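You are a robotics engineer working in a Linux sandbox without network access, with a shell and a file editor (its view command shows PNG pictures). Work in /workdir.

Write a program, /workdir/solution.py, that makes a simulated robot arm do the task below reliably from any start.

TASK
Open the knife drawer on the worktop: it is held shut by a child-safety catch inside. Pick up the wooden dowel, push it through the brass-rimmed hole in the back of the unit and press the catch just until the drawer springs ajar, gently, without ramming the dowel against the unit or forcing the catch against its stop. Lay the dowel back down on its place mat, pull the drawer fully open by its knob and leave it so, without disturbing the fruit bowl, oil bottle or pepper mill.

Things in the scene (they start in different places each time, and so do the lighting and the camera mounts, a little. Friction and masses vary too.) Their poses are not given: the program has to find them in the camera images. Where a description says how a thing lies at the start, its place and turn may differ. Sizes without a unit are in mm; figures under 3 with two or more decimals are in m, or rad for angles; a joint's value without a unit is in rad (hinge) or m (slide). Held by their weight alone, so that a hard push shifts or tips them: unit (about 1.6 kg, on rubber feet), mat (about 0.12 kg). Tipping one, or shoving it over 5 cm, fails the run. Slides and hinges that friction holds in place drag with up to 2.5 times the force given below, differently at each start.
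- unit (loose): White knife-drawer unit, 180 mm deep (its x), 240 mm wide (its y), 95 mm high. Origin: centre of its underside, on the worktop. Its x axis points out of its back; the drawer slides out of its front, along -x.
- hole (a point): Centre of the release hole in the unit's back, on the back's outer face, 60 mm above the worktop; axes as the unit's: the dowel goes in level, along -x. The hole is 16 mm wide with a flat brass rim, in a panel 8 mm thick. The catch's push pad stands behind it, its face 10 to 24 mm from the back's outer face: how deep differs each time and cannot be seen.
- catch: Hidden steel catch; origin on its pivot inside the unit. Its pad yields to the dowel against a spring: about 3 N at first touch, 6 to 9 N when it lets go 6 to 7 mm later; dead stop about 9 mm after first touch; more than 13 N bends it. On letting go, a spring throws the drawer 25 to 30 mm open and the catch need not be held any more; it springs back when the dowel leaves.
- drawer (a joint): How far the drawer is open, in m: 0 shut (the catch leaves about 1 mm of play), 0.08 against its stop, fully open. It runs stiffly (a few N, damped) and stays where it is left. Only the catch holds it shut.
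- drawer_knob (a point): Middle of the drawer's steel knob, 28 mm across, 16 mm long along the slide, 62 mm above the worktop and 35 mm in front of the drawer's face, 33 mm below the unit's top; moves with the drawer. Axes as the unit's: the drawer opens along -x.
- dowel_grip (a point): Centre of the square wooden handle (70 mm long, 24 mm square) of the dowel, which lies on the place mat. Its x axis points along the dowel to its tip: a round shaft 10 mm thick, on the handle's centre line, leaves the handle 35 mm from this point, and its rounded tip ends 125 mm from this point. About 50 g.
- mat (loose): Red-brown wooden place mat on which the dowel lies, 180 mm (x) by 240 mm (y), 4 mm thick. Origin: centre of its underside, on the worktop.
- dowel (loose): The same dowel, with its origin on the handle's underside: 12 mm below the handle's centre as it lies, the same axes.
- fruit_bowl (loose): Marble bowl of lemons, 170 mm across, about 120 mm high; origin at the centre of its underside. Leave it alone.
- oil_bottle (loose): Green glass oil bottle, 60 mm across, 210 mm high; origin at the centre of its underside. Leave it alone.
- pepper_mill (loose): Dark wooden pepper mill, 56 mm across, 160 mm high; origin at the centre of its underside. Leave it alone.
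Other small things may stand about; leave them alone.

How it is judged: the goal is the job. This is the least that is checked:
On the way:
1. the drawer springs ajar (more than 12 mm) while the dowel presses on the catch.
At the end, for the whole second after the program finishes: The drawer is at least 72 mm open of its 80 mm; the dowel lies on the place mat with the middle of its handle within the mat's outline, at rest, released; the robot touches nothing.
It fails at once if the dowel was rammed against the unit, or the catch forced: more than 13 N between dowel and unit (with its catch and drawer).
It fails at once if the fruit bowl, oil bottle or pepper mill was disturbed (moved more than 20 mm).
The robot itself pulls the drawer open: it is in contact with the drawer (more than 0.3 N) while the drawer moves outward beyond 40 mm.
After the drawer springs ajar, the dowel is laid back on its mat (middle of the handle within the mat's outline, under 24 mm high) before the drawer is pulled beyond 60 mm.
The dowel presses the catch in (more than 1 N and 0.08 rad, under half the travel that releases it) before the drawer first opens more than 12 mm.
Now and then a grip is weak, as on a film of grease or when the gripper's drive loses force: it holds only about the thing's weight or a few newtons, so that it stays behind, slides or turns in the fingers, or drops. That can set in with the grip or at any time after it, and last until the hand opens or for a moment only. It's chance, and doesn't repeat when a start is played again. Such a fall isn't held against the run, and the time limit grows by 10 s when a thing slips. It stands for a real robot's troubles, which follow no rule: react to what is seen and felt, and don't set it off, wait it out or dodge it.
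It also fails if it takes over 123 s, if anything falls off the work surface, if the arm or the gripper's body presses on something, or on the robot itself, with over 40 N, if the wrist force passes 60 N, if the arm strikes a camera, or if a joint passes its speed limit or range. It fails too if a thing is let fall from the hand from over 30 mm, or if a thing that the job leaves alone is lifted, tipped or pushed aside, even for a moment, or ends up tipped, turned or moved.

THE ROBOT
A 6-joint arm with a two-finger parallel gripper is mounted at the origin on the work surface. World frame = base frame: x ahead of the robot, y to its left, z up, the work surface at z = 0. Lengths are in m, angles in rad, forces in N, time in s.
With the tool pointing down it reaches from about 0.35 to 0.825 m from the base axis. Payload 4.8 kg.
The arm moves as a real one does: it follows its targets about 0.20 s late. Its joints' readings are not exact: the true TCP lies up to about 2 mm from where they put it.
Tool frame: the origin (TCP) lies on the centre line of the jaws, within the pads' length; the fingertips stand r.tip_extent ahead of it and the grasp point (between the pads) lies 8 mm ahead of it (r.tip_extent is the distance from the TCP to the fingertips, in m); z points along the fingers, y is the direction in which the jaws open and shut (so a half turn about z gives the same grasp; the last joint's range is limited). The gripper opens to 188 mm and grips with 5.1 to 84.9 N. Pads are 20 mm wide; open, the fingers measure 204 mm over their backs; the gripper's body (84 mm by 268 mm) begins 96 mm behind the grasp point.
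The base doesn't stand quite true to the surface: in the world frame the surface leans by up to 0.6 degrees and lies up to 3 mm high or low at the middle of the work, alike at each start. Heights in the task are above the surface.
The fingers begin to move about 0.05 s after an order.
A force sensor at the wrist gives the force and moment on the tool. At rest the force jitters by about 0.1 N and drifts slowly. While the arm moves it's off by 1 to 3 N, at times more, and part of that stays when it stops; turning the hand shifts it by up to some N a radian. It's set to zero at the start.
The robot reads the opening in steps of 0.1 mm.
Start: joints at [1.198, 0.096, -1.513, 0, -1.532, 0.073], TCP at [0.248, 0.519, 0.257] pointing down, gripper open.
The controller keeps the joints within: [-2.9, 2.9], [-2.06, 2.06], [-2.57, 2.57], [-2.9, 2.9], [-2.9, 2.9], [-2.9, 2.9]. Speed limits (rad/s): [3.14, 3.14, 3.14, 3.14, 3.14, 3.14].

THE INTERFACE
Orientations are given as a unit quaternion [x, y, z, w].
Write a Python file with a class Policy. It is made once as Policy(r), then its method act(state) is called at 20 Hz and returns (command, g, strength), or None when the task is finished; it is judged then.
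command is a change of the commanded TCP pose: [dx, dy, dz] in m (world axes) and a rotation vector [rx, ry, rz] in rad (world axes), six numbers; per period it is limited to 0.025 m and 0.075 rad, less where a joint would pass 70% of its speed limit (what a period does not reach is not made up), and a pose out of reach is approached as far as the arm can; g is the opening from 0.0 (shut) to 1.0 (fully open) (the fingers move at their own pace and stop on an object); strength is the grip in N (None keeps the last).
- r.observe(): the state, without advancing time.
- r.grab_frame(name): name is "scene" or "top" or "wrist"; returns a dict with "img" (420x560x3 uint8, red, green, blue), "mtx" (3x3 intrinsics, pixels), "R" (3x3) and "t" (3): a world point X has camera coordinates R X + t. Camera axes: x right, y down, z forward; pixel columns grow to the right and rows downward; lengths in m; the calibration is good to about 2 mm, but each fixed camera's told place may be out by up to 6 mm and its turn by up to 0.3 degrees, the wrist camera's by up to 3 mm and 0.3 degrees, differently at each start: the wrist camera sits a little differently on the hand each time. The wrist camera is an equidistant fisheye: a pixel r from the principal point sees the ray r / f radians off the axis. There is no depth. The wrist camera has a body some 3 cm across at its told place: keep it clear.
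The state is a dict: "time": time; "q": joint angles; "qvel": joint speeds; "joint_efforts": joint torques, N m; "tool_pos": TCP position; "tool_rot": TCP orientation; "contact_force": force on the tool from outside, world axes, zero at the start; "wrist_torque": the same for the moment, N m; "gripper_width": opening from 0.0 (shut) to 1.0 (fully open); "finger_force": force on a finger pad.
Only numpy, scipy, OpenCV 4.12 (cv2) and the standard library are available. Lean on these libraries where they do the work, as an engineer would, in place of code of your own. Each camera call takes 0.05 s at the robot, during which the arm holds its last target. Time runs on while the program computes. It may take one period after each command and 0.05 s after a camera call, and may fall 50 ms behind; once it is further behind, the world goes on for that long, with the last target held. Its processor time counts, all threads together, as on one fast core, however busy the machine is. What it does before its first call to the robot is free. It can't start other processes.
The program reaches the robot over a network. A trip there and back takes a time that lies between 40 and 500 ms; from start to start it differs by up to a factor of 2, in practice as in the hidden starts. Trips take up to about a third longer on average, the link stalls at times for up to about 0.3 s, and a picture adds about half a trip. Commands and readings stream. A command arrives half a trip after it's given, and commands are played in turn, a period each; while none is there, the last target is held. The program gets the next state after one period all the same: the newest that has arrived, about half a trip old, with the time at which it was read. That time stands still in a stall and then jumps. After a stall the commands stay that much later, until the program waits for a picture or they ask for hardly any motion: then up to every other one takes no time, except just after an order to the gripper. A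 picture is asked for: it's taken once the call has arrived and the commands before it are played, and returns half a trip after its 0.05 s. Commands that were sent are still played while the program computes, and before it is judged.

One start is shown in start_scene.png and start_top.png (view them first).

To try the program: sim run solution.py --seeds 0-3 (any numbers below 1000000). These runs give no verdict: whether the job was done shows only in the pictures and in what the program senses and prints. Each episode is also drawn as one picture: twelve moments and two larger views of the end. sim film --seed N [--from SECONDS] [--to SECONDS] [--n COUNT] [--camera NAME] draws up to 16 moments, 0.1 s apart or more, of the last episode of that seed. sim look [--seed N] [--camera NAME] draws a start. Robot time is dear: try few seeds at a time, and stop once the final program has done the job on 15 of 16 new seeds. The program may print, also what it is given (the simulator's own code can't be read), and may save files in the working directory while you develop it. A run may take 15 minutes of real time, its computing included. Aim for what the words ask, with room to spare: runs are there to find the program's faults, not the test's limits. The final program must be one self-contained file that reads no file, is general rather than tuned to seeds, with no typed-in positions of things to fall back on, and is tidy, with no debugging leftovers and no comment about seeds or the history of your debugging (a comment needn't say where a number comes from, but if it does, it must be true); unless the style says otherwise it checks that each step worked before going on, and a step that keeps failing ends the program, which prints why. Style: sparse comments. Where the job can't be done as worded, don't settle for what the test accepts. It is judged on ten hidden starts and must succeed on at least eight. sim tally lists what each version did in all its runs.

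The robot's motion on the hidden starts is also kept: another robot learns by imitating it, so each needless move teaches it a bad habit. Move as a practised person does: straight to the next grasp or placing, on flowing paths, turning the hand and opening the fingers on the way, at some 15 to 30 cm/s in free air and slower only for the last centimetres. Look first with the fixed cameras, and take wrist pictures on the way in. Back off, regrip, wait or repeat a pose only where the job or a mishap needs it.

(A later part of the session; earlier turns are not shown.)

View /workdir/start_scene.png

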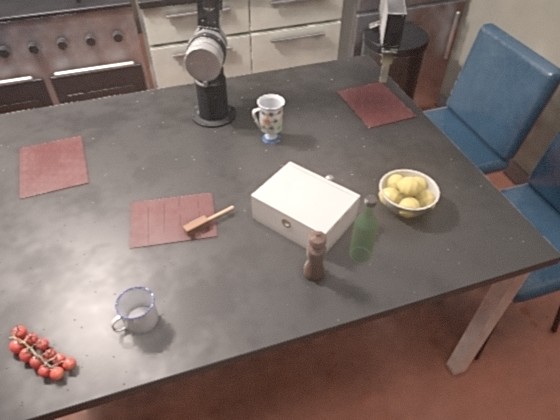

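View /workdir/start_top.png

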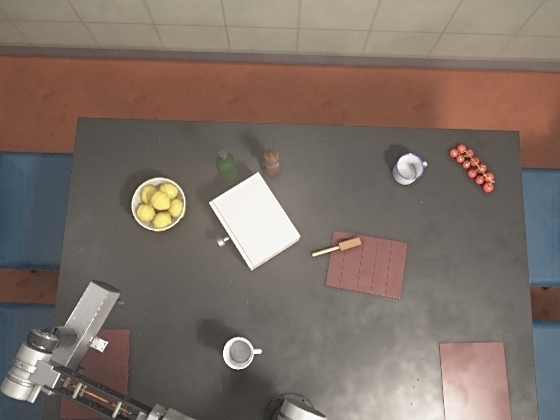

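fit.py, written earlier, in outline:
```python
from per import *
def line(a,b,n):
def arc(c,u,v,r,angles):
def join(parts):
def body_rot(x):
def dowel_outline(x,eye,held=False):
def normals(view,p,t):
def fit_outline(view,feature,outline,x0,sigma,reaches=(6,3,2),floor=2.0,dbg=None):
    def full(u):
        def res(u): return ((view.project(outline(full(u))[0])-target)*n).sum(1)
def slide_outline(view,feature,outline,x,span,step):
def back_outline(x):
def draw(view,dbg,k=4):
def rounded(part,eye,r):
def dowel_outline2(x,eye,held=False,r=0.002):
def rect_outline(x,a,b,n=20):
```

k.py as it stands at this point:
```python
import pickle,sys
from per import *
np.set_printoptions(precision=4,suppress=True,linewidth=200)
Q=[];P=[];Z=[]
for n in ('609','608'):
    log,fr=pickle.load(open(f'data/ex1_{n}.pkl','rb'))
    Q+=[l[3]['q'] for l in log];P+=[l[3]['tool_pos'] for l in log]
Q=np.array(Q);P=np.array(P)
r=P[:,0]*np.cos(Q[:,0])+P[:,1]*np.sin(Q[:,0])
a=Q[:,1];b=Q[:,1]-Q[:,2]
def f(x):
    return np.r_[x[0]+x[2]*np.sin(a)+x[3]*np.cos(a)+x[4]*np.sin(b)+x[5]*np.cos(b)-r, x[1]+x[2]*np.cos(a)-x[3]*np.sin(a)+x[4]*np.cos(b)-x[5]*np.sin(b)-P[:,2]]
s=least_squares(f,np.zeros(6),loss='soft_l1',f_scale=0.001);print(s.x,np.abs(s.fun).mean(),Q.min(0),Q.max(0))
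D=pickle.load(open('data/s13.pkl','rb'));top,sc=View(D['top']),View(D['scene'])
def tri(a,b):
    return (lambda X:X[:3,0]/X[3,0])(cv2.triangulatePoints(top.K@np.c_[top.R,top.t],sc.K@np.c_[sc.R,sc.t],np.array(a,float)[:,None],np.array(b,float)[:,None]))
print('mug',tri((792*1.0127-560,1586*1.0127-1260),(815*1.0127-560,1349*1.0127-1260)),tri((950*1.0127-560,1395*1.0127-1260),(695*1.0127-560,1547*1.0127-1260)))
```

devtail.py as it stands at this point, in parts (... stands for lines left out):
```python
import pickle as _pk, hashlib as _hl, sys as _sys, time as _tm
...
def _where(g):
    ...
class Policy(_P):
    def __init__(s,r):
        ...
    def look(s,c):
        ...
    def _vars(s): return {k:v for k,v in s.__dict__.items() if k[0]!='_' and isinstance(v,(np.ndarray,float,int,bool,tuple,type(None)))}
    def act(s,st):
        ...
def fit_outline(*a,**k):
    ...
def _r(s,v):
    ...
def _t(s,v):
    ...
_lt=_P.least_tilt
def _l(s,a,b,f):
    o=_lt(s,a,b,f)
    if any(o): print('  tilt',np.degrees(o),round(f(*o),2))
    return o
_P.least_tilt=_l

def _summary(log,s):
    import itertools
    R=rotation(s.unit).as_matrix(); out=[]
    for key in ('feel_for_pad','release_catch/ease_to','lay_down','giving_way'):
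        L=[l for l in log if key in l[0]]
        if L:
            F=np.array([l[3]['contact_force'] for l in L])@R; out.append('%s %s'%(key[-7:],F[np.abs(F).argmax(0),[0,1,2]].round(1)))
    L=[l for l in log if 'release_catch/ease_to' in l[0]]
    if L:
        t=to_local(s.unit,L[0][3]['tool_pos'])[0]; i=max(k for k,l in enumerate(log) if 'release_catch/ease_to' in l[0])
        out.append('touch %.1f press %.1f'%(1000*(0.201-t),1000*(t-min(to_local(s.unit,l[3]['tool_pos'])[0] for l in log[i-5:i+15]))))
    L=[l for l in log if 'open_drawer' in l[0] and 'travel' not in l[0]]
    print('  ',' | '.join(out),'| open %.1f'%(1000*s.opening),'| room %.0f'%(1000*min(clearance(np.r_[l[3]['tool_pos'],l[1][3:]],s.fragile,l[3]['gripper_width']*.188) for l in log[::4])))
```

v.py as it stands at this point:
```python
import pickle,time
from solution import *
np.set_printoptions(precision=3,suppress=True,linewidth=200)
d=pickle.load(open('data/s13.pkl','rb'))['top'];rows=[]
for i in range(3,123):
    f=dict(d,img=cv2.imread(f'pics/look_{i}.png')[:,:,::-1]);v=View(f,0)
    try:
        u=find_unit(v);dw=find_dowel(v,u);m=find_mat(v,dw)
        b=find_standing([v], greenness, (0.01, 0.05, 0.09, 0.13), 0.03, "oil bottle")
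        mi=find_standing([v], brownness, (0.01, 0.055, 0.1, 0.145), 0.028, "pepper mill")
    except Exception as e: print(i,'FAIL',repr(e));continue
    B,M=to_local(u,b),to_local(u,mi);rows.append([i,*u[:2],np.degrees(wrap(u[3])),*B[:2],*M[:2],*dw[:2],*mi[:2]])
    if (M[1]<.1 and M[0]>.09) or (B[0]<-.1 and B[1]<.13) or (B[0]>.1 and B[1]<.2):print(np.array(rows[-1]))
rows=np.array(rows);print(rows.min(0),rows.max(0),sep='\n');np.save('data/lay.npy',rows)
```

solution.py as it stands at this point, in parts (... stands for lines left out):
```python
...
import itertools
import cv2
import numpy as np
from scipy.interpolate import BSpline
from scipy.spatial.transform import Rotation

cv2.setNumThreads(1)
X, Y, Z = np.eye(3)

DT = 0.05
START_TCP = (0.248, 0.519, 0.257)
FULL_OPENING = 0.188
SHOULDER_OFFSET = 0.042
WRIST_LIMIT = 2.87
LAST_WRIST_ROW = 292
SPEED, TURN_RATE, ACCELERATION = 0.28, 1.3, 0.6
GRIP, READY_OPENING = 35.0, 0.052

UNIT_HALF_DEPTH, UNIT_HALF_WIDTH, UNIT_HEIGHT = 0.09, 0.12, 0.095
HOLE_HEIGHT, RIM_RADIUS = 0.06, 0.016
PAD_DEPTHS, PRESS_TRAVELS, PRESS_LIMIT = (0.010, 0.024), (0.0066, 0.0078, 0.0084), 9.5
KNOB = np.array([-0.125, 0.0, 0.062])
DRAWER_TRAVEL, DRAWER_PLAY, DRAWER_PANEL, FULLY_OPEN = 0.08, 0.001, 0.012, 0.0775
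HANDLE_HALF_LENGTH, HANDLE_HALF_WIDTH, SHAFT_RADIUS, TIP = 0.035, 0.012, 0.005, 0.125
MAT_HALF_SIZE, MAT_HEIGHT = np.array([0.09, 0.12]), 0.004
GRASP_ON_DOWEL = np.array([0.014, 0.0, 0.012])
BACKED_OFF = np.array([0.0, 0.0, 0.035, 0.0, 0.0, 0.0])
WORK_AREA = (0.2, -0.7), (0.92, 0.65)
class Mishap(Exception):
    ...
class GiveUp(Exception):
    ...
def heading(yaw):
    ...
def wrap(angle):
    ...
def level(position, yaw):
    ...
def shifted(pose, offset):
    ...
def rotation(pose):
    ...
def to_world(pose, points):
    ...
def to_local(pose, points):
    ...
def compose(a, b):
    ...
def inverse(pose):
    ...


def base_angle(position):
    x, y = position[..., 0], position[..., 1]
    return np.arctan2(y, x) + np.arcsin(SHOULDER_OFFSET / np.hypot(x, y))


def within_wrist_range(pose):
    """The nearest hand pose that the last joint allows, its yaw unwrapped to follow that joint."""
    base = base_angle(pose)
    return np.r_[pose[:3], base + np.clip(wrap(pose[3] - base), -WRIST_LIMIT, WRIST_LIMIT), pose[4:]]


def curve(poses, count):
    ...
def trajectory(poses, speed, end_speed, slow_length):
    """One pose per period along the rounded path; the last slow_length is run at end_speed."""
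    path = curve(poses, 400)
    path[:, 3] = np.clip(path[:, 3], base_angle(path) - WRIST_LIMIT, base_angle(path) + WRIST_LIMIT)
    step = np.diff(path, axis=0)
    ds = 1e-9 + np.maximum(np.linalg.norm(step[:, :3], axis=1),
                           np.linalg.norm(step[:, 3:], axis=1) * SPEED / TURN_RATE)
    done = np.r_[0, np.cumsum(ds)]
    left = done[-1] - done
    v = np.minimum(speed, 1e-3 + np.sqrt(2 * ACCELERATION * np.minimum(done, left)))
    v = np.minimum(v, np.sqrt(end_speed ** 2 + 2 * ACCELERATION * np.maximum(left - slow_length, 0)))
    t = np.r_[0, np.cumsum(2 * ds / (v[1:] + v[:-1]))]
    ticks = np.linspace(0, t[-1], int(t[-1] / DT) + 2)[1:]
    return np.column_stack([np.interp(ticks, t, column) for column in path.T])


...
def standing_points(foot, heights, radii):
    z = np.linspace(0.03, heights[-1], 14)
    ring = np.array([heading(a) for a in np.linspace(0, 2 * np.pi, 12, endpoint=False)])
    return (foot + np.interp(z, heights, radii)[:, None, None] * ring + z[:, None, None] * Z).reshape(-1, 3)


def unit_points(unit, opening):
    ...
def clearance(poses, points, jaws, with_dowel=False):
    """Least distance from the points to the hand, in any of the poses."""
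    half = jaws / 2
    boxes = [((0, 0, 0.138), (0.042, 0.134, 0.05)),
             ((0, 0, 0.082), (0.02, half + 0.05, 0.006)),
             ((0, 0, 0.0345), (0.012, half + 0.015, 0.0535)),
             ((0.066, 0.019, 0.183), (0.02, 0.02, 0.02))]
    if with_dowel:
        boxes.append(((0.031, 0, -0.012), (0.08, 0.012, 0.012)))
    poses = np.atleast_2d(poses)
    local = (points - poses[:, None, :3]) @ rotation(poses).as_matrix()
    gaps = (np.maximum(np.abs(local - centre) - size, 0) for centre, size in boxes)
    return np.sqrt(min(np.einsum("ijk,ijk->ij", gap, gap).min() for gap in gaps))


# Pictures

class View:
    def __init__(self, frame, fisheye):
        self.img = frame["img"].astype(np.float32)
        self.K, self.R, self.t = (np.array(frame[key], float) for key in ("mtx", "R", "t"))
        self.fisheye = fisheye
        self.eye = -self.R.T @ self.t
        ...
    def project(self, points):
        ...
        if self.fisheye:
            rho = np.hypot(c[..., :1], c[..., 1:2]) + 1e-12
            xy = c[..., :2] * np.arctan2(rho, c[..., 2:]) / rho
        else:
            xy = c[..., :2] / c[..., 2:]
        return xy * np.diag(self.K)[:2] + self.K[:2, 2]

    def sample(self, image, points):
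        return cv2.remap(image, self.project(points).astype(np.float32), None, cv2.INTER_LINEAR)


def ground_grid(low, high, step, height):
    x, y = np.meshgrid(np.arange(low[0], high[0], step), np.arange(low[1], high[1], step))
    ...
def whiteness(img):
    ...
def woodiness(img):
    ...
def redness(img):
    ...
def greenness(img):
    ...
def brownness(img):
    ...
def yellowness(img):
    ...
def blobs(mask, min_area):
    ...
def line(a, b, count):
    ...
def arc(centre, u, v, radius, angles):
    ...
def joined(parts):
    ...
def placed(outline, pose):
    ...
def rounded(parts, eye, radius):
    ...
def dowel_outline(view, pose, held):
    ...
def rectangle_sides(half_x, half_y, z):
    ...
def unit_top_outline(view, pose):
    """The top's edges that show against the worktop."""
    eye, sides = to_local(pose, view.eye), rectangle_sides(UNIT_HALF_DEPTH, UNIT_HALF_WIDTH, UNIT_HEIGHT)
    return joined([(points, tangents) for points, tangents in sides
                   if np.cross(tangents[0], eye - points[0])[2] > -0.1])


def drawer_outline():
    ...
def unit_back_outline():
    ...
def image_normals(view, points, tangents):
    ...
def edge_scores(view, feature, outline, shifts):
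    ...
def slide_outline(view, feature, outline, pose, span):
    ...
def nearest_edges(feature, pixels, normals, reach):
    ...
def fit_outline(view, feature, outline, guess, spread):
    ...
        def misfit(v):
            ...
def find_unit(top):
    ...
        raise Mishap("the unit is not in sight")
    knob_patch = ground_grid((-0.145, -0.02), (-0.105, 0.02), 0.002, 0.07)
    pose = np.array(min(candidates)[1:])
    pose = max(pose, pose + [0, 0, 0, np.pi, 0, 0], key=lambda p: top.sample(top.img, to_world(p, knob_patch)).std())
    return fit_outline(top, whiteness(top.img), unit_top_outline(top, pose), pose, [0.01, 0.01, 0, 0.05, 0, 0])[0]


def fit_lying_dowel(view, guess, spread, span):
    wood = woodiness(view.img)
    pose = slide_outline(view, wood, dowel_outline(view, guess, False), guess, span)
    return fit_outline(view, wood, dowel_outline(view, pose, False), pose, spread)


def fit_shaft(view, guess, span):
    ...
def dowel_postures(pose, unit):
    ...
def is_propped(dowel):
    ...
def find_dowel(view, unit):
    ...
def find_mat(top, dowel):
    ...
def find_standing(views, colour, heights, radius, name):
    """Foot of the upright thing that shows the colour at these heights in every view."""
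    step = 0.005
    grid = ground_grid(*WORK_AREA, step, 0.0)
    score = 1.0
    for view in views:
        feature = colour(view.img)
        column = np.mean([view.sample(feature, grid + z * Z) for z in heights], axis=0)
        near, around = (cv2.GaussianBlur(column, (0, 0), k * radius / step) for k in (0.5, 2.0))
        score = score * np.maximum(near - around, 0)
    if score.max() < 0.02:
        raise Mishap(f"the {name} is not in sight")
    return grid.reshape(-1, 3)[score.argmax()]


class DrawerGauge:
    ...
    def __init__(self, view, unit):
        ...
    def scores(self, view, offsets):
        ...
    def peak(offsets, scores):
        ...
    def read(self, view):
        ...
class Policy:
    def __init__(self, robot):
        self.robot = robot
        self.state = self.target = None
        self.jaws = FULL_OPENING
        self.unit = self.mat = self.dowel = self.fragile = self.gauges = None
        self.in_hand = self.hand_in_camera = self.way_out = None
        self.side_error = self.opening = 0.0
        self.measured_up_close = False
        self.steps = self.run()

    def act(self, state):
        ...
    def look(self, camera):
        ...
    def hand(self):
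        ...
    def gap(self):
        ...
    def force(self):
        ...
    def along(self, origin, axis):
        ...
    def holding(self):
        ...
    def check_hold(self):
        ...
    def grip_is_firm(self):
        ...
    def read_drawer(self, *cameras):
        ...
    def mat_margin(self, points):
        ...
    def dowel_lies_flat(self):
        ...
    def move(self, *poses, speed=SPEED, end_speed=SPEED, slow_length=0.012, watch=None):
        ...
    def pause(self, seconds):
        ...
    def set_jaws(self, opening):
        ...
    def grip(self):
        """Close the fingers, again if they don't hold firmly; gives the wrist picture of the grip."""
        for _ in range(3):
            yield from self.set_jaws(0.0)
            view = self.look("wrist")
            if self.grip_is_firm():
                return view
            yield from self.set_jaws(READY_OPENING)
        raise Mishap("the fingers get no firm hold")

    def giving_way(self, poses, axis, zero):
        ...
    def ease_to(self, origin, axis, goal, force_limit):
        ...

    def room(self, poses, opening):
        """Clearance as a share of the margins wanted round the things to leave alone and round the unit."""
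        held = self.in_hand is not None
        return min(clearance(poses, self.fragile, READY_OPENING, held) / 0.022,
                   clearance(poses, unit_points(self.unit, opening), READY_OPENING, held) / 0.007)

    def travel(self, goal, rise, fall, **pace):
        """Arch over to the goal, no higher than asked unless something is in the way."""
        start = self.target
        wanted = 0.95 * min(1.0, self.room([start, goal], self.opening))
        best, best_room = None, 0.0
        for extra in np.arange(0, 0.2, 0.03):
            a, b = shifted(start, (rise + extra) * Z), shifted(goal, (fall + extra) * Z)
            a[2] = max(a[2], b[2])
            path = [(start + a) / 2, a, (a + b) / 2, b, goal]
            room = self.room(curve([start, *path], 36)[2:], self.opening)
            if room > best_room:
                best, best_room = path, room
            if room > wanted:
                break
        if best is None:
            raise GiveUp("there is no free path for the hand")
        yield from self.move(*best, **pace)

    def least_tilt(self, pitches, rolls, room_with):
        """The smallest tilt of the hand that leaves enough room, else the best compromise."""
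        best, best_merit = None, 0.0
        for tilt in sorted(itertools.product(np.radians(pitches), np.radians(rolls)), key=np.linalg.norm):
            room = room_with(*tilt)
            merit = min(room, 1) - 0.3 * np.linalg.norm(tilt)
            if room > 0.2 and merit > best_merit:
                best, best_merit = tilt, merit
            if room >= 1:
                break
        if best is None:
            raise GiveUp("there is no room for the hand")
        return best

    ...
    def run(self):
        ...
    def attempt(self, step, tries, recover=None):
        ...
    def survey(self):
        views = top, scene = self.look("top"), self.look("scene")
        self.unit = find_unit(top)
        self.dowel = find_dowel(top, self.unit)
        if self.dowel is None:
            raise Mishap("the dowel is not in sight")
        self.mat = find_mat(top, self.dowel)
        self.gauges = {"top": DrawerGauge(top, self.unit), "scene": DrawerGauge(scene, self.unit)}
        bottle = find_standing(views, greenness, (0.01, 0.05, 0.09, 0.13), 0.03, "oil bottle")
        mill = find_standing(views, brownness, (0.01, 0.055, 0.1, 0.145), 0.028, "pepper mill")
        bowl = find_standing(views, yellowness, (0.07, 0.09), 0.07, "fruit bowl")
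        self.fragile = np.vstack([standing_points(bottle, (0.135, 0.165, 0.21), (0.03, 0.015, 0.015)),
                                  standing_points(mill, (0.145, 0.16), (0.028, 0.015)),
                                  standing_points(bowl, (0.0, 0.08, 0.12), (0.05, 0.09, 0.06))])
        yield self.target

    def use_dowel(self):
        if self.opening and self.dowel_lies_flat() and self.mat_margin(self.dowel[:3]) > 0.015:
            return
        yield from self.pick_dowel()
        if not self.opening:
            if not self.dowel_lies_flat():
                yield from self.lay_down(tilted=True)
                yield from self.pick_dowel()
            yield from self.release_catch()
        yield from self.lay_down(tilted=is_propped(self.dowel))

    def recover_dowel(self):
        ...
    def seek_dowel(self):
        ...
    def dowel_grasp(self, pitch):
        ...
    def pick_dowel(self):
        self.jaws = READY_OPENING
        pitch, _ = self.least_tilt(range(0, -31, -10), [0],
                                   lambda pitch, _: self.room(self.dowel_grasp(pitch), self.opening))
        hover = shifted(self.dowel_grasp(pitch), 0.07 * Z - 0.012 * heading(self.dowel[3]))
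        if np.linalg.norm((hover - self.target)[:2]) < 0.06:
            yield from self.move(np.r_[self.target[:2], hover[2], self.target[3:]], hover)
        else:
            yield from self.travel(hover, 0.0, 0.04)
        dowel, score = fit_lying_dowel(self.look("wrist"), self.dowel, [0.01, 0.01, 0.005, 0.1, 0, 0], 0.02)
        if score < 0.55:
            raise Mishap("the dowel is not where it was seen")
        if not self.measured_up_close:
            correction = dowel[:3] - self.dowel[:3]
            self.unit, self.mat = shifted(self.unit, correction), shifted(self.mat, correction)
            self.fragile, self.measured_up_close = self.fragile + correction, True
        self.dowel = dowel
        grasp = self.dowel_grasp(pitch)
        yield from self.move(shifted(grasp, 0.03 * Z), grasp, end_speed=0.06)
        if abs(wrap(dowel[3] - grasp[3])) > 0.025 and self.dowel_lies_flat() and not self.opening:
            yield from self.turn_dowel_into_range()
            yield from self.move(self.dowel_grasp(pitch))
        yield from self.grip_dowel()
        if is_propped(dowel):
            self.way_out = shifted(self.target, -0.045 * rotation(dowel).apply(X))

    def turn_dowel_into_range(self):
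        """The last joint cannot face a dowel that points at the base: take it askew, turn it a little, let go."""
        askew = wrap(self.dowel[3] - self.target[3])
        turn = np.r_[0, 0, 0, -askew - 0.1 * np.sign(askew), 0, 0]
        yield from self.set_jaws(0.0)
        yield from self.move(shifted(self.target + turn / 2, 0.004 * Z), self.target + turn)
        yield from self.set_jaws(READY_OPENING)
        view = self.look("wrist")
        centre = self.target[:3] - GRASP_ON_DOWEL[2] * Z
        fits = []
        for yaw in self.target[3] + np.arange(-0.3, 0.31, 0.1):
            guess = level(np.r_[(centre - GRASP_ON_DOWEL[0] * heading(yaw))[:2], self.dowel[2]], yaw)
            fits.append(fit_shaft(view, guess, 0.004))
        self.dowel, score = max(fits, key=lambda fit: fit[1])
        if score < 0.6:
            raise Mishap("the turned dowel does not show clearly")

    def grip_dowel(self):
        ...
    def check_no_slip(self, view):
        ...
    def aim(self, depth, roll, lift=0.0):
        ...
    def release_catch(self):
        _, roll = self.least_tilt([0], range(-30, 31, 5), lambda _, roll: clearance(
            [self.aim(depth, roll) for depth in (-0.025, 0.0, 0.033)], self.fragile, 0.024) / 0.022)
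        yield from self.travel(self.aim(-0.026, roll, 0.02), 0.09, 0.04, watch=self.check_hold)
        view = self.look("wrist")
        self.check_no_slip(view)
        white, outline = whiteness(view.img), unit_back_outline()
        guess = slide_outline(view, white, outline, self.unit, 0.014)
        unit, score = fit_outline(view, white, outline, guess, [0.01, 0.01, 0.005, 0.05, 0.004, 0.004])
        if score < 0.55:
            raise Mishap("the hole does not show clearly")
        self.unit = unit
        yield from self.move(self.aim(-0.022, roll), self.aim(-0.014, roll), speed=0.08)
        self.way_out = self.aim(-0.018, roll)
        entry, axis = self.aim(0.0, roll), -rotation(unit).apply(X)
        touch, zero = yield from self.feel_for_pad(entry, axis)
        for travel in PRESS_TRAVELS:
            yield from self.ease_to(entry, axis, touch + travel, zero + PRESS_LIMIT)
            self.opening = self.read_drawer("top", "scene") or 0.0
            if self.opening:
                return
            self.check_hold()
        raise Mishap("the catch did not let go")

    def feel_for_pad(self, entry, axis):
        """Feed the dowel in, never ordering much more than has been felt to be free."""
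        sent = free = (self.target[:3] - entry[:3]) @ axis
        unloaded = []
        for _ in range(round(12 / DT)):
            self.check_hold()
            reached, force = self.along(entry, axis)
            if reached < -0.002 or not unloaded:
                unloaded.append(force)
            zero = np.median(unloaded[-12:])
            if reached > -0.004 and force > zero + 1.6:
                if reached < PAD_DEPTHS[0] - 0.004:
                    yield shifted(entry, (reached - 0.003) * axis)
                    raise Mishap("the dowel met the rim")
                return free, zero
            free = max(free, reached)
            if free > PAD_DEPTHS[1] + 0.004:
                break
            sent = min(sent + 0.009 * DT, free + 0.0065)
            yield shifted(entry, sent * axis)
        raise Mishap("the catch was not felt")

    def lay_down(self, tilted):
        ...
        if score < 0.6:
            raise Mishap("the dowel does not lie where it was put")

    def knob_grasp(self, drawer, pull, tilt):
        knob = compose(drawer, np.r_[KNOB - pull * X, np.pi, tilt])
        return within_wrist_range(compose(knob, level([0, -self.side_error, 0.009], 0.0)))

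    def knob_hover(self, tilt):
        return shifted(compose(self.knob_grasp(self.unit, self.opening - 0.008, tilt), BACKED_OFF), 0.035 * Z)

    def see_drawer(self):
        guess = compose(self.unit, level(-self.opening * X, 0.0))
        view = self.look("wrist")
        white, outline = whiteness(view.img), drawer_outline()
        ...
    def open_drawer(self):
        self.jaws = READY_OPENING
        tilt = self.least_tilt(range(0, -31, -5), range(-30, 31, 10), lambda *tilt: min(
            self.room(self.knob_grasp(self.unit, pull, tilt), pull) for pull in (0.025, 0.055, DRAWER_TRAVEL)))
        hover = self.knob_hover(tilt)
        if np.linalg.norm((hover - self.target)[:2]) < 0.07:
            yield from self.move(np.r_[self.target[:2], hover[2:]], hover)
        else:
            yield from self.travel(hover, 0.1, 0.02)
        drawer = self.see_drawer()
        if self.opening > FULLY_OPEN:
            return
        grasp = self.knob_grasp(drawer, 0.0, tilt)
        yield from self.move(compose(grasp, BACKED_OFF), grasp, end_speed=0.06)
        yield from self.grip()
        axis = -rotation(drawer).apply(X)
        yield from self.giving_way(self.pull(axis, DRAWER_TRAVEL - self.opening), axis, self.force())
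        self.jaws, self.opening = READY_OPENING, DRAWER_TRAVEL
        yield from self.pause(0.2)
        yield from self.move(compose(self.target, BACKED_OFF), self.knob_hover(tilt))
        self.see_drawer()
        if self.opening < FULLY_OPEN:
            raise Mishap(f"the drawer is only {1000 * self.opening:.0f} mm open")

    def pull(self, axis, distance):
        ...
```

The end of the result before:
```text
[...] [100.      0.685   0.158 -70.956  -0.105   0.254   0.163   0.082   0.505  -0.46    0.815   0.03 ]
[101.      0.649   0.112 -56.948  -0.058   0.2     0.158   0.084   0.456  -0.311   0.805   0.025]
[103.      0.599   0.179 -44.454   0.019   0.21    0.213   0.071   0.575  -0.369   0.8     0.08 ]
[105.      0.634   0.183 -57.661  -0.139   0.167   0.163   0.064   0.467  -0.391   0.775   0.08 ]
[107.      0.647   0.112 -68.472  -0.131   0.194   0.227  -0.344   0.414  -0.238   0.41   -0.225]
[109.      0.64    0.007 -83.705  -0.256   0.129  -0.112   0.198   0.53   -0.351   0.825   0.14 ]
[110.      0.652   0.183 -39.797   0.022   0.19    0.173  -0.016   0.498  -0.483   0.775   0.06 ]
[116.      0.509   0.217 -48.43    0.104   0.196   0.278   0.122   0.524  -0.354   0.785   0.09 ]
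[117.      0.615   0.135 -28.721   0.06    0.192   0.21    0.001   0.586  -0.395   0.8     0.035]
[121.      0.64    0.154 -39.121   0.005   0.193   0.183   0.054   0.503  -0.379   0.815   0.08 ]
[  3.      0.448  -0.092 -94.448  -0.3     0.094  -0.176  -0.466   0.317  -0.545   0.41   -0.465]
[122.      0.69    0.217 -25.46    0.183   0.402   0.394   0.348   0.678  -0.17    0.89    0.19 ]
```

```bash
cd /workdir; cat > v.py <<'E'
import pickle,time,glob
from solution import *
from fit import draw
np.set_printoptions(precision=1,suppress=True,linewidth=200)
def standing2(views, colour, heights, radius):
    step = 0.005
    grid = ground_grid(*WORK_AREA, step, 0.0)
    score = 1.0
    for view in views:
        feature = colour(view.img)
        column = np.mean([view.sample(feature, grid + z * Z) for z in heights], axis=0)
        near, around = (cv2.GaussianBlur(column, (0, 0), k * radius / step) for k in (0.5, 2.0))
        score = score * np.maximum(near - around, 0)
    p=grid.reshape(-1, 3)[score.argmax()];near=np.linalg.norm(grid-p,axis=2)<0.05
    w=np.maximum(score-0.6*score.max(),0)*near
    return (grid*w[...,None]).sum((0,1))/w.sum(),score.max(),score[np.linalg.norm(grid-p,axis=2)>0.08].max()
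def brown2(img):
    r, g, b = cv2.split(img)
    return (np.clip((r - g) / (0.1 * r + 4) - 0.6, 0, 1) * (g - b > 0.03 * r) * (r<220)).astype('f4')
ims=[]
for n in sorted(glob.glob('data/r_*.pkl')):
    log,fr,V=pickle.load(open(n,'rb'))
    top,sc=View(fr[0][2],0),View(fr[1][2],0);u=find_unit(top)
    ol=joined(rectangle_sides(UNIT_HALF_DEPTH, UNIT_HALF_WIDTH, UNIT_HEIGHT));w=whiteness(sc.img)
    g=slide_outline(sc,w,ol,u,0.026);g,q=fit_outline(sc,w,ol,g,[0.01, 0.01, 0, 0.01, 0, 0]);d=g[:3]-u[:3]
    sc.t=sc.t+sc.R@d
    m,s1,s2=standing2((top,sc),brownness,(0.01, 0.055, 0.1, 0.145), 0.028);m2,t1,t2=standing2((top,sc),brown2,(0.01, 0.055, 0.1, 0.145), 0.028)
    b,b1,b2=standing2((top,sc),greenness,(0.01, 0.05, 0.09, 0.13), 0.03)
    M=to_local(u,m2);B=to_local(u,b);print(n,d[:2]*1000,round(q,2),M[:2]*1000,(m-m2)[:2]*1000,np.array([s1,s2,t1,t2,b1,b2])*100)
    for f in fr:
        if f[0] in('release_catch','see_drawer','open_drawer','pull_drawer') and f[1]=='wrist':
          v=View(f[2],1)
          for P,prof in ((M,((0.0,.028),(.07,.02),(.11,.025),(.145,.024))),(B,((0,.03),(.13,.03),(.21,.014)))):
            c=v.project(to_world(V['unit'],P+.08*Z))
            if 30<c[0]<520 and 30<c[1]<230:
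              p=v.project(to_world(V['unit'],np.vstack([arc(P+z*Z,X,Y,r,np.linspace(0,6.28,50))[0] for z,r in prof])))
              im=cv2.copyMakeBorder(draw(v,[p,p,[1]*len(p)],2),300,300,300,300,0);x,y=(c*2).astype(int)+300;ims.append(im[y-150:y+150,x-200:x+200])
ims=(ims+[ims[0]*0]*25)[:25]
cv2.imwrite('pics/a.png',np.vstack([np.hstack(ims[i:i+5]) for i in range(0,25,5)]))
E
python3 v.py
```

View /workdir/pics/a.png

```text
data/r_142_6393.pkl [-5.4  3.1] 0.59 [168.5 109.1] [-0.1  0.5] [44.   3.5 31.1 16.3 45.7  0. ]
data/r_224_6194.pkl [2.9 4.5] 0.96 [ 88.8 315.7] [ 0.1 -0.7] [25.8  3.  13.4  9.2 10.1  0. ]
data/r_277_6264.pkl [3.7 3.3] 0.9 [ 48.4 291.2] [-4.4  1.2] [43.4  2.8 27.   9.1 44.1  0. ]
data/r_278_6439.pkl [0.5 2.7] 0.99 [158.5 185.2] [-1.5 -0.7] [43.6  3.5 26.  10.2 26.8  0. ]
data/r_335_6211.pkl [-5.3  7.6] 0.76 [  1.8 237.8] [-1.4  1.2] [41.9  4.  35.5  7.8 35.3  0. ]
data/r_340_6339.pkl [-0.1 -5.1] 0.76 [-116.9  206.4] [-1.3  0.7] [38.6  3.4 32.6  8.1 42.3  0. ]
data/r_342_6349.pkl [-9.   4.6] 0.6 [202.1  43.7] [-3.7 -1. ] [37.9  8.  20.7 13.  31.5  0. ]
data/r_414_6375.pkl [ 3.6 -4. ] 0.76 [-85.2 190.8] [-2.5  0.7] [40.6  5.8 26.   9.  44.6  0. ]
data/r_428_6219.pkl [1.2 6. ] 0.89 [222.3 254.9] [-2.2  0.3] [42.5  4.2 36.5  8.9 36.8  0. ]
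data/r_465_6255.pkl [6.7 1.9] 0.82 [ 74.8 187.8] [-2.1 -0.3] [36.5  3.7 23.8  8.6 26.4  0. ]
data/r_509_6536.pkl [-10.4  -6.2] 0.6 [165.7 210.3] [-6.4  0.9] [44.7  4.4 32.   7.8 25.6  0. ]
data/r_526_6287.pkl [-2.8 -3.4] 0.72 [-81.6 189.3] [-1.3 -0.6] [38.7  8.3 34.   9.2 31.   0. ]
data/r_531_6376.pkl [-17.4   1.5] 0.5 [-11.8 253.3] [ 0.7 -0.5] [41.6  6.8 22.1  8.4 30.7  0. ]
data/r_596_6345.pkl [  5.2 -10.1] 0.78 [ 93.2 181. ] [-1.5  0.1] [36.4  6.7 34.2  7.9 36.9  0. ]
data/r_606_6095.pkl [ 5.3 -2.2] 0.76 [ 44.1 323.9] [-2.9  1.2] [40.9  3.3 36.1  6.8 35.5  0. ]
data/r_73_6383.pkl [-6.9  4.5] 0.75 [-112.6  273.1] [-0.9  0.2] [44.5  7.7 42.5 18.  34.8  0. ]
data/r_797_6318.pkl [  6.3 -12.7] 0.94 [184.7 147.7] [-1.5 -0.4] [40.4 11.  26.9 16.6 39.2  0. ]
data/r_886_6389.pkl [-12.2   3.5] 0.75 [165.  103.1] [-2.3  1. ] [40.8  8.8 35.   8.3 15.6  0. ]
```

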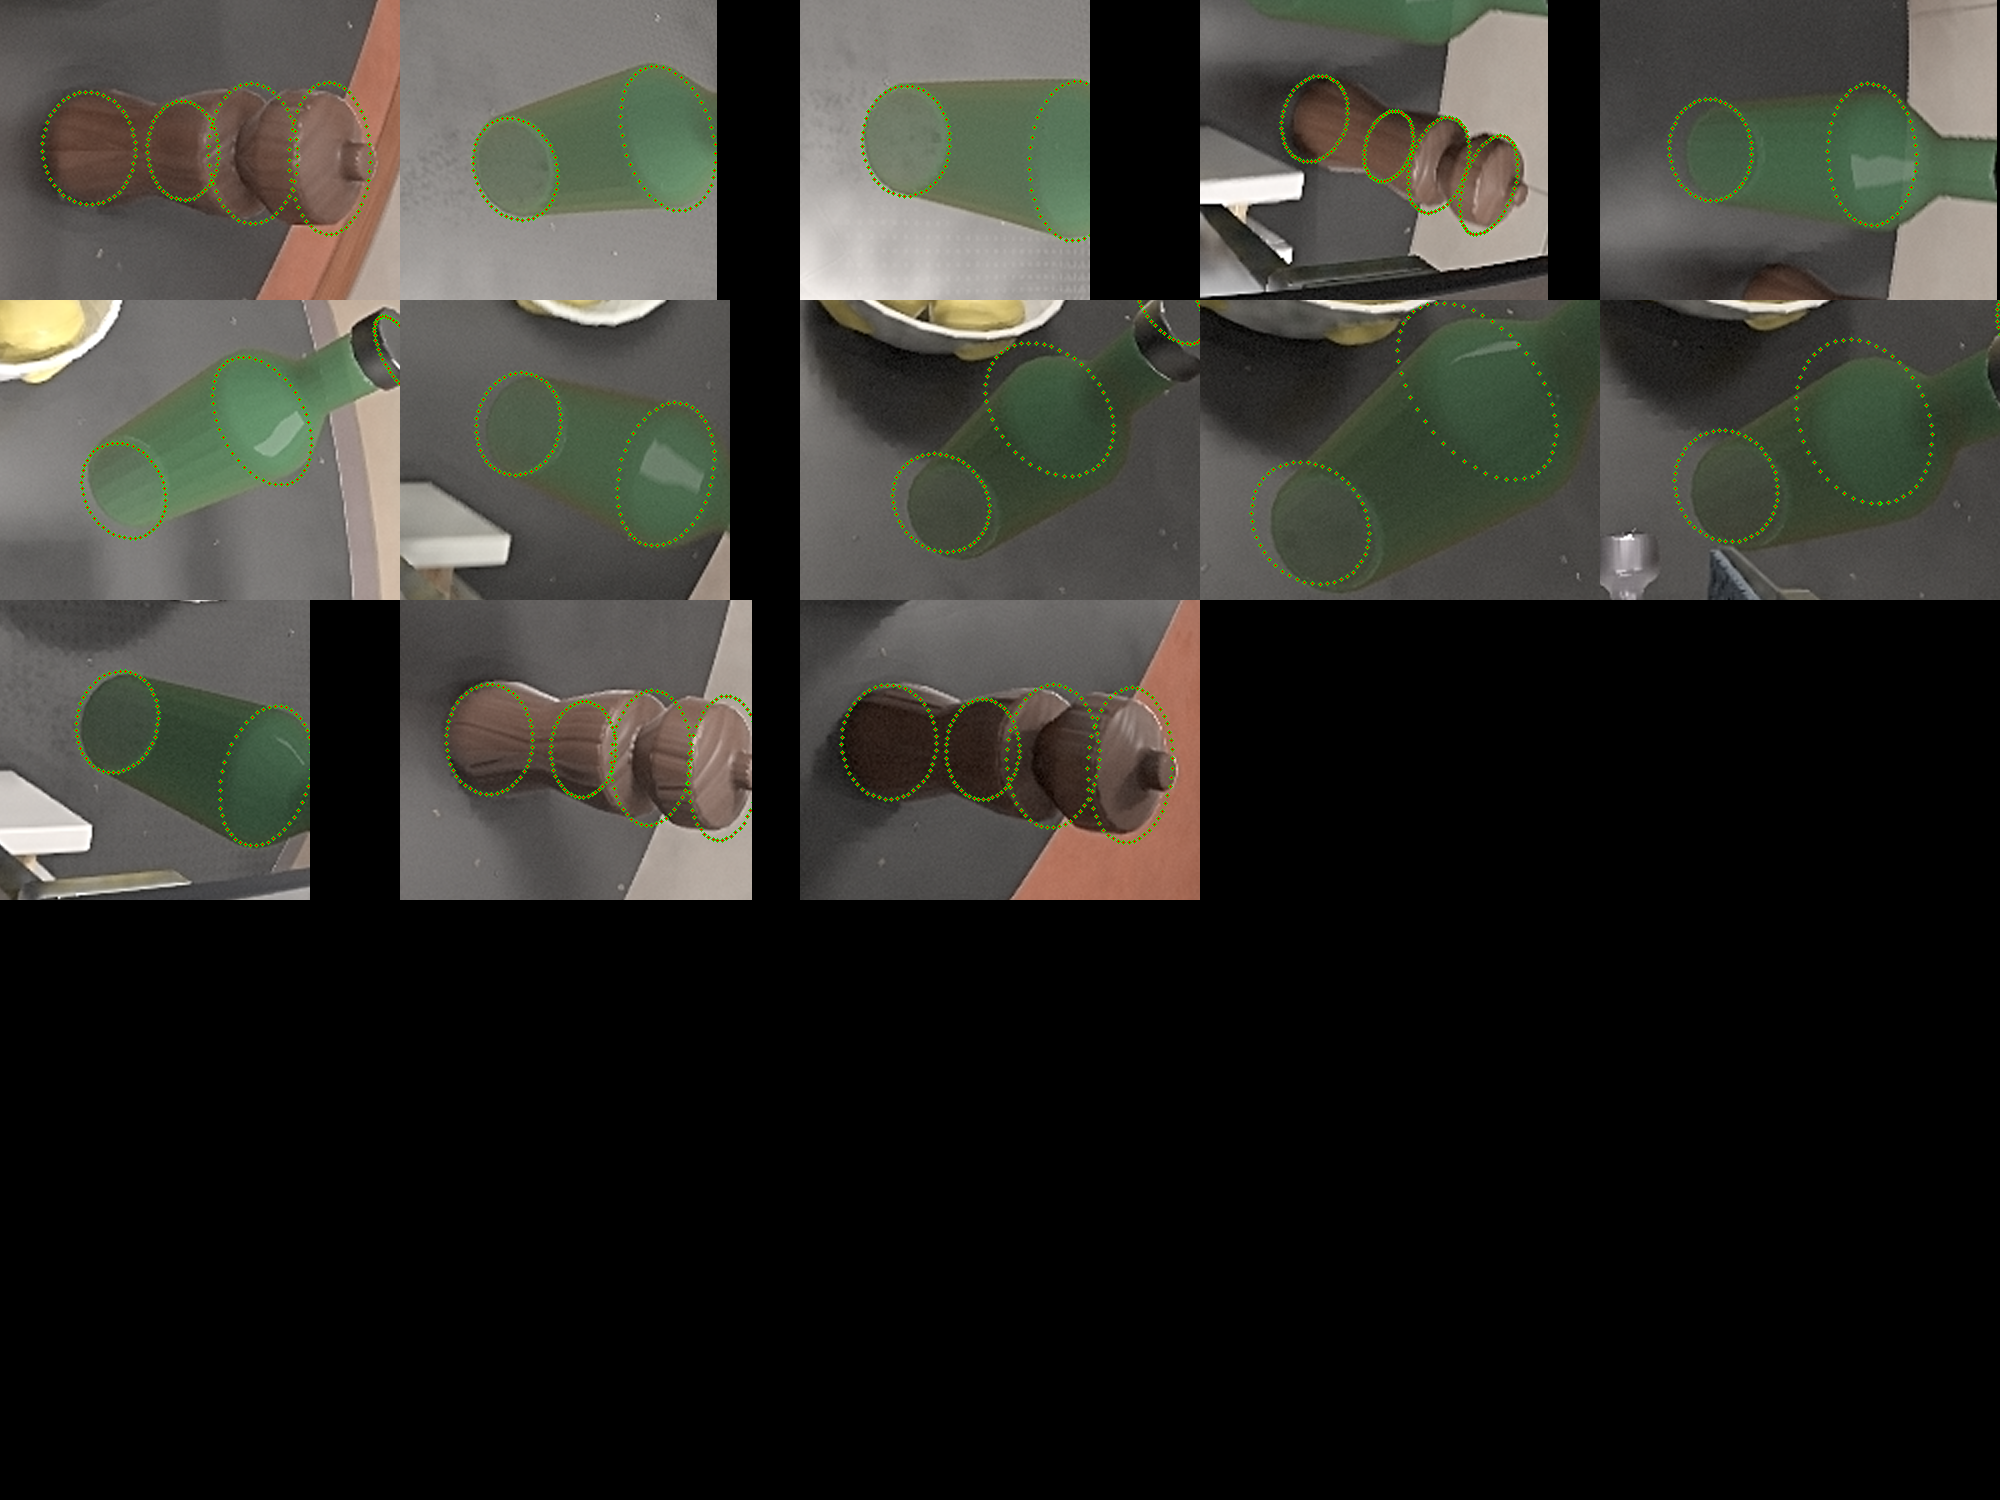

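```bash
cd /workdir; cat > k.py <<'E'
import pickle,glob
from solution import *
from scipy.optimize import least_squares
Q=[];H=[];s=Policy(None)
for n in glob.glob('data/r_*.pkl'):
    for l in pickle.load(open(n,'rb'))[0][20::10]:
        s.state=l[3];Q.append(l[3]['q']);H.append(s.hand())
Q=np.array(Q);H=np.array(H);R=rotation(H).as_matrix()
def f(x):
    W=H[:,:3]+x[0]*R[:,:,2];r=W[:,0]*np.cos(Q[:,0])+W[:,1]*np.sin(Q[:,0]);a=Q[:,1];b=a-Q[:,2]
    return np.r_[x[2]*np.sin(a)+x[3]*np.sin(b)-r,x[1]+x[2]*np.cos(a)+x[3]*np.cos(b)-W[:,2],W[:,0]*np.sin(Q[:,0])-W[:,1]*np.cos(Q[:,0])-x[4]]
o=least_squares(f,[.3,.2,.386,.537,.042]);print(o.x,np.abs(o.fun).max())
Lw,Hs,L1,L2,off=o.x
def q6(h):
    _,y,z=rotation(h).as_matrix().T;w=h[:3]+Lw*z;base=base_angle(w);r,hh=w@heading(base),w[2]-Hs;d=np.hypot(r,hh)
    e=np.arctan2(hh,r)-np.arccos((d*d+L2*L2-L1*L1)/(2*d*L2));n=np.cross(z,np.cos(e)*heading(base)+np.sin(e)*Z)
    return np.arctan2(np.cross(y,n)@z,y@n)
print(np.abs(np.array([q6(h) for h in H])-Q[:,5]).max(), np.abs(wrap(base_angle(H)-H[:,3])-Q[:,5]).max(),Q.min(0),Q.max(0))
E
python3 k.py
```

```text
[0.34063743 0.23365029 0.38627411 0.53668438 0.04163375] 0.017143670503930064
0.003721836059882133 0.33311112324624803 [-0.75614309 -0.58508926 -2.2327335  -0.15188819 -1.53350914 -2.8724327 ] [ 1.16982628  0.63448669 -1.14626785  0.39181958 -0.94613939  2.86833644]
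```

```bash
cd /workdir; python3 - <<'E'
s=open('solution.py').read()
def rep(a,b):
    global s
    assert s.count(a)==1,(s.count(a),a)
    s=s.replace(a,b)
rep("SHOULDER_OFFSET = 0.042\n","SHOULDER_OFFSET, SHOULDER_HEIGHT, UPPER_ARM, FOREARM, WRIST_TO_TCP = 0.042, 0.234, 0.386, 0.537, 0.341\n")
rep("HOLE_HEIGHT, RIM_RADIUS = 0.06, 0.016","HOLE_HEIGHT, HOLE_LENGTH, RIM_RADIUS = 0.06, 0.008, 0.016")
rep('''def within_wrist_range(pose):
    """The nearest hand pose that the last joint allows, its yaw unwrapped to follow that joint."""''','''def last_joint(pose):
    _, y, z = rotation(pose).as_matrix().T
    wrist = pose[:3] + WRIST_TO_TCP * z
    ahead = heading(base_angle(wrist))
    out, up = wrist @ ahead, wrist[2] - SHOULDER_HEIGHT
    reach = np.hypot(out, up)
    slope = np.arctan2(up, out) - np.arccos(min((reach ** 2 + FOREARM ** 2 - UPPER_ARM ** 2) / (2 * reach * FOREARM), 1))
    hinge = np.cross(z, np.cos(slope) * ahead + np.sin(slope) * Z)
    return np.arctan2(np.cross(y, hinge) @ z, y @ hinge)


def unwrapped(pose):
    """The same hand pose, with its yaw counted the way the last joint turns."""
    base = base_angle(pose)
    return np.r_[pose[:3], base + wrap(pose[3] - base), pose[4:]]


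def within_wrist_range(pose):
    """The nearest pose of the upright hand that the last joint allows."""''')
rep('''    path[:, 3] = np.clip(path[:, 3], base_angle(path) - WRIST_LIMIT, base_angle(path) + WRIST_LIMIT)
''','''    if not path[:, 5].round(2).any():
        path[:, 3] = np.clip(path[:, 3], base_angle(path) - WRIST_LIMIT, base_angle(path) + WRIST_LIMIT)
''')
rep('''             ((0, 0, 0.0345), (0.012, half + 0.015, 0.0535)),
''','''             ((0, 0, 0.06), (0.012, half + 0.015, 0.028)),
             ((0, 0, 0.008), (0.011, half + 0.009, 0.027)),
''')
rep("np.linspace(0, 2 * np.pi, 12, endpoint=False)])\n    return (foot","np.linspace(0, 2 * np.pi, 16, endpoint=False)])\n    return (foot")
rep("[2] > -0.1])","[2] > -0.02])")
rep('''    def sample(self, image, points):''','''    def recentre(self, error):
        """Correct the calibration, given how far off it puts things."""
        self.t = self.t + self.R @ error

    def sample(self, image, points):''')
rep('''def fit_lying_dowel(''','''def unit_offset(view, unit):
    """How far this camera sees the unit from where it is taken to be."""
    white, outline = whiteness(view.img), joined(rectangle_sides(UNIT_HALF_DEPTH, UNIT_HALF_WIDTH, UNIT_HEIGHT))
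    guess = slide_outline(view, white, outline, unit, 0.026)
    return fit_outline(view, white, outline, guess, [0.01, 0.01, 0, 0.01, 0, 0])[0][:3] - unit[:3]


def fit_lying_dowel(''')
rep('''    if score.max() < 0.02:
        raise Mishap(f"the {name} is not in sight")
    return grid.reshape(-1, 3)[score.argmax()]
''','''    if score.max() < 0.005:
        raise Mishap(f"the {name} is not in sight")
    near = np.linalg.norm(grid - grid.reshape(-1, 3)[score.argmax()], axis=2) < 0.05
    return np.average(grid[near], axis=0, weights=np.maximum(score[near] - 0.6 * score.max(), 0))
''')
a=s.index("    def room(");b=s.index("    def travel(")
s=s[:a]+'''    def room(self, poses, opening, with_dowel):
        """Clearance as a share of the margins wanted round the things to leave alone and round the unit."""
        jaws = 2 * HANDLE_HALF_WIDTH if with_dowel else READY_OPENING
        return min(clearance(poses, to_world(self.unit, self.fragile), jaws, with_dowel) / 0.018,
                   clearance(poses, unit_points(self.unit, opening), jaws, with_dowel) / 0.007)

    def working_room(self, poses, opening, with_dowel):
        if max(abs(last_joint(pose)) for pose in poses) > WRIST_LIMIT - 0.03:
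            return 0.0
        return self.room(poses, opening, with_dowel)

'''+s[b:]
rep("        start = self.target\n        wanted = 0.95 * min(1.0, self.room([start, goal], self.opening))","        start, held = self.target, self.in_hand is not None\n        wanted = 0.95 * min(1.0, self.room([start, goal], self.opening, held))")
rep("self.room(curve([start, *path], 36)[2:], self.opening)","self.room(curve([start, *path], 40)[1:], self.opening, held)")
rep("best, best_room = None, 0.0\n        for extra","best, best_room = None, 0.5 * wanted\n        for extra")
a=s.index("    def least_tilt(");b=s.index("    # The job")
s=s[:a]+s[b:]
rep('''# Pictures
''','''def least_tilt(first, second, weights, room_with, place):
    """The smallest pair of angles that leaves the hand enough room, else the best compromise."""
    best, best_merit = None, -np.inf
    for cost, tilt in sorted((np.linalg.norm(np.multiply(tilt, weights)), tilt)
                             for tilt in itertools.product(np.radians(first), np.radians(second))):
        if best_merit >= 1 - cost:
            break
        room = min(room_with(tilt), 1)
        if room > 0.3 and room - cost > best_merit:
            best, best_merit = tilt, room - cost
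    if best is None:
        raise GiveUp(f"there is no room for the hand {place}")
    return best


# Pictures
''')
a=s.index("        bottle = find_standing");b=s.index("    def use_dowel")
s=s[:a]+'''        scene.recentre(unit_offset(scene, self.unit))
        bottle = find_standing(views, greenness, (0.01, 0.05, 0.09, 0.13), 0.03, "oil bottle")
        mill = find_standing(views, brownness, (0.01, 0.055, 0.1, 0.145), 0.028, "pepper mill")
        bowl = find_standing(views, yellowness, (0.07, 0.09), 0.07, "fruit bowl")
        # Kept in the unit's frame, so that they gain from every closer look at the unit.
        self.fragile = to_local(self.unit, np.vstack([
            standing_points(bottle, (0.135, 0.165, 0.21), (0.033, 0.018, 0.018)),
            standing_points(mill, (0.03, 0.06, 0.1, 0.15, 0.16), (0.028, 0.023, 0.025, 0.023, 0.012)),
            standing_points(bowl, (0.0, 0.08, 0.12), (0.05, 0.09, 0.06))]))
        self.hole_tilt = least_tilt(range(-20, 21, 4), range(-40, 41, 5), (1.2, 0.3), self.room_at_hole,
                                    "behind the hole")
        self.knob_tilt = least_tilt(range(0, -31, -5), range(-30, 31, 10), (0.3, 0.3), self.room_at_knob,
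                                    "at the knob")
        yield self.target

    def room_at_hole(self, tilt):
        in_hand = level(-GRASP_ON_DOWEL, 0.0)
        outside = [self.aim(-0.026, tilt, in_hand, True), self.aim(-0.02, tilt, in_hand)]
        inside = [self.aim(depth, tilt, in_hand) for depth in (0.0, 0.017, 0.034)]
        return min(self.working_room(outside + inside, 0.0, False, 2 * HANDLE_HALF_WIDTH),
                   self.room(outside + inside, 0.0, True))

    def room_at_knob(self, tilt):
        return min(self.working_room([self.knob_grasp(self.unit, pull, tilt)], pull, False)
                   for pull in (0.025, 0.055, DRAWER_TRAVEL))

'''+s[b:]
# simpler: the dowel itself is only checked against the things to leave alone
rep('''        return min(self.working_room(outside + inside, 0.0, False, 2 * HANDLE_HALF_WIDTH),
                   self.room(outside + inside, 0.0, True))
''','''        return self.working_room(outside + inside, 0.0, True)
''')
rep('''        outside = [self.aim(-0.026, tilt, in_hand, True), self.aim(-0.02, tilt, in_hand)]
        inside = [self.aim(depth, tilt, in_hand) for depth in (0.0, 0.017, 0.034)]
        return self.working_room(outside + inside, 0.0, True)
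''','''        stroke = [self.aim(depth, tilt, in_hand) for depth in (-0.022, 0.0, 0.017, 0.034)]
        return self.working_room([self.viewpoint(tilt, in_hand), *stroke], 0.0, True)
''')
rep('''        pitch, _ = self.least_tilt(range(0, -31, -10), [0],
                                   lambda pitch, _: self.room(self.dowel_grasp(pitch), self.opening))
''','''        pitch, _ = least_tilt(range(0, -31, -10), [0], (0.3, 0.3),
                              lambda tilt: self.room(self.dowel_grasp(tilt[0]), self.opening, False), "at the dowel")
''')
rep("            self.fragile, self.measured_up_close = self.fragile + correction, True\n","            self.measured_up_close = True\n")
rep("            if not self.dowel_lies_flat():\n                yield from self.lay_down","            if not self.dowel_lies_flat() or abs(self.in_hand[4]) > 0.1:\n                yield from self.lay_down")
a=s.index("    def aim(");b=s.index("        view = self.look(\"wrist\")\n        self.check_no_slip")
s=s[:a]+'''    def aim(self, depth, tilt, in_hand):
        """Hand pose with the level dowel's tip this deep in the hole; tilt is its skew to the hole and its roll."""
        skew, roll = tilt
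        middle = np.array([UNIT_HALF_DEPTH - HOLE_LENGTH / 2, 0, HOLE_HEIGHT])
        dowel = np.r_[middle + (TIP + HOLE_LENGTH / 2 - depth) * heading(skew), np.pi + skew, 0, roll]
        return unwrapped(compose(compose(self.unit, dowel), inverse(in_hand)))

    def viewpoint(self, tilt, in_hand):
        return shifted(self.aim(-0.026, tilt, in_hand), (0.02 + 0.15 * abs(tilt[0])) * Z)

    def release_catch(self):
        def aim(depth):
            return self.aim(depth, self.hole_tilt, self.in_hand)

        yield from self.travel(self.viewpoint(self.hole_tilt, self.in_hand), 0.09, 0.04, watch=self.check_hold)
'''+s[b:]
rep('''        yield from self.move(self.aim(-0.022, roll), self.aim(-0.014, roll), speed=0.08)
        self.way_out = self.aim(-0.018, roll)
        entry, axis = self.aim(0.0, roll), -rotation(unit).apply(X)
''','''        yield from self.move(aim(-0.022), aim(-0.014), speed=0.08, watch=self.check_hold)
        self.way_out, entry, axis = aim(-0.018), aim(0.0), (aim(0.01) - aim(0.0))[:3] / 0.01
''')
rep('''            if reached > -0.004 and force > zero + 1.6:
                if reached < PAD_DEPTHS[0] - 0.004:
                    yield shifted(entry, (reached - 0.003) * axis)
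                    raise Mishap("the dowel met the rim")
                return free, zero
''','''            if reached > PAD_DEPTHS[0] - 0.003:
                if force > zero + 1.6:
                    return free, zero
            elif reached > -0.006 and force > zero + 2.5:
                yield shifted(entry, (reached - 0.003) * axis)
                raise Mishap("the dowel met the rim")
''')
rep("        return within_wrist_range(compose(knob, level(","        return unwrapped(compose(knob, level(")
rep('''        tilt = self.least_tilt(range(0, -31, -5), range(-30, 31, 10), lambda *tilt: min(
            self.room(self.knob_grasp(self.unit, pull, tilt), pull) for pull in (0.025, 0.055, DRAWER_TRAVEL)))
        hover = self.knob_hover(tilt)
''','''        hover = self.knob_hover()
''')
rep("def knob_hover(self, tilt):\n        return shifted(compose(self.knob_grasp(self.unit, self.opening - 0.008, tilt), BACKED_OFF), 0.035 * Z)","def knob_hover(self):\n        grasp = self.knob_grasp(self.unit, self.opening - 0.008, self.knob_tilt)\n        return shifted(compose(grasp, BACKED_OFF), 0.035 * Z)")
rep("self.knob_grasp(drawer, 0.0, tilt)","self.knob_grasp(drawer, 0.0, self.knob_tilt)")
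rep("BACKED_OFF), self.knob_hover(tilt))","BACKED_OFF), self.knob_hover())")
rep("        self.in_hand = self.hand_in_camera = self.way_out = None\n","        self.in_hand = self.hand_in_camera = self.way_out = self.hole_tilt = self.knob_tilt = None\n")
open('solution.py','w').write(s)
s=open('devtail.py').read()
a=s.index("_lt=");b=s.index("def _summary")
s=s[:a]+'''_lt=least_tilt
def least_tilt(a,b,w,f,p):
    o=_lt(a,b,w,f,p)
    if any(o): print('  tilt',p,np.degrees(o),round(f(o),2))
    return o
'''+s[b:]
s=s.replace("l[1][3:]],s.fragile,","l[1][3:]],to_world(s.unit,s.fragile),").replace("l[3]['gripper_width']*.188)","l[3]['gripper_width']*.188,l[2]==0 and 'dowel' in l[0])")
s=s.replace("'| room %.0f'%","'| q6 %.2f'%max(abs(l[3]['q'][5]) for l in log),'| room %.0f'%")
open('devtail.py','w').write(s)
E
cat > v.py <<'E'
import pickle,time
from solution import *
np.set_printoptions(precision=3,suppress=True,linewidth=200)
rows=np.load('data/lay.npy');bad=0;n=0
for r in rows:
    if r[10]<0.7: continue
    s=Policy(None);s.unit=level([r[1],r[2],0],np.radians(r[3]));n+=1
    s.fragile=np.vstack([standing_points(np.r_[r[4:6],0], (0.135, 0.165, 0.21), (0.033, 0.018, 0.018)),standing_points(np.r_[r[6:8],0], (0.03, 0.06, 0.1, 0.15, 0.16), (0.028, 0.023, 0.025, 0.023, 0.012))])
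    t=time.time()
    try:
        h=least_tilt(range(-20, 21, 4), range(-40, 41, 5), (1.2, 0.3), s.room_at_hole,"h");k=least_tilt(range(0, -31, -5), range(-30, 31, 10), (0.3, 0.3), s.room_at_knob,"k")
        if h[0] or s.room_at_hole(h)<1 or s.room_at_knob(k)<1:print(r[:8],np.degrees(h),round(s.room_at_hole(h),2),np.degrees(k),round(s.room_at_knob(k),2),round(time.time()-t,2),round(last_joint(s.aim(0,h,level(-GRASP_ON_DOWEL,0))),2))
    except GiveUp as e: print(r[:8],e,round(time.time()-t,2));bad+=1
print(bad,n)
E
python3 v.py
```

```text
[  4.      0.593   0.14  -37.335   0.101   0.184   0.194   0.054] [ -8. -20.] 1.23 [0. 0.] 3.43 0.12 -2.55
[ 19.      0.619   0.1   -27.759   0.054   0.243   0.145   0.059] [ -4. -20.] 1.04 [0. 0.] 3.43 0.06 -2.8
[ 27.      0.651   0.189 -58.601  -0.084   0.249   0.182   0.023] [-20. -30.] 0.58 [0. 0.] 3.43 0.4 -1.87
[ 51.      0.525   0.152 -26.75    0.175   0.142   0.22    0.052] [ -8. -20.] 1.31 [0. 0.] 3.43 0.09 -2.71
[ 54.      0.502   0.159 -41.177   0.162   0.236   0.249   0.107] [  0. -10.] 1.0 [0. 0.] 3.43 0.02 -2.45
[ 59.      0.644   0.006 -76.679  -0.239   0.114   0.066   0.165] [0. 0.] 2.49 [-20. -10.] 0.99 0.03 -2.01
[ 60.      0.565   0.21  -46.091   0.071   0.21    0.265   0.044] [ -8. -20.] 1.35 [0. 0.] 3.43 0.09 -2.28
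[ 63.      0.651   0.163 -36.432   0.183   0.113   0.152  -0.022] there is no room for the hand h 0.38
[ 72.      0.537   0.051 -30.685   0.101   0.257   0.18    0.066] [ -8. -15.] 1.14 [0. 0.] 3.43 0.08 -2.72
[ 76.      0.631   0.129 -63.303  -0.043   0.206   0.169   0.105] [  0. -10.] 0.98 [0. 0.] 3.43 0.01 -2.13
[ 77.      0.516   0.179 -36.47    0.102   0.189   0.252   0.045] [ -8. -20.] 1.16 [0. 0.] 3.43 0.09 -2.52
[ 87.      0.547   0.194 -25.46    0.158   0.175   0.247   0.035] [-12. -20.] 1.19 [0. 0.] 3.43 0.14 -2.59
[ 89.      0.518   0.195 -58.233   0.055   0.203   0.216   0.151] [ 0. -5.] 0.99 [0. 0.] 3.43 0.01 -2.06
[110.      0.652   0.183 -39.797   0.022   0.19    0.173  -0.016] there is no room for the hand h 0.28
[117.      0.615   0.135 -28.721   0.06    0.192   0.21    0.001] there is no room for the hand h 0.37
[121.      0.64    0.154 -39.121   0.005   0.193   0.183   0.054] [ -8. -20.] 1.16 [0. 0.] 3.43 0.09 -2.48
3 114
```

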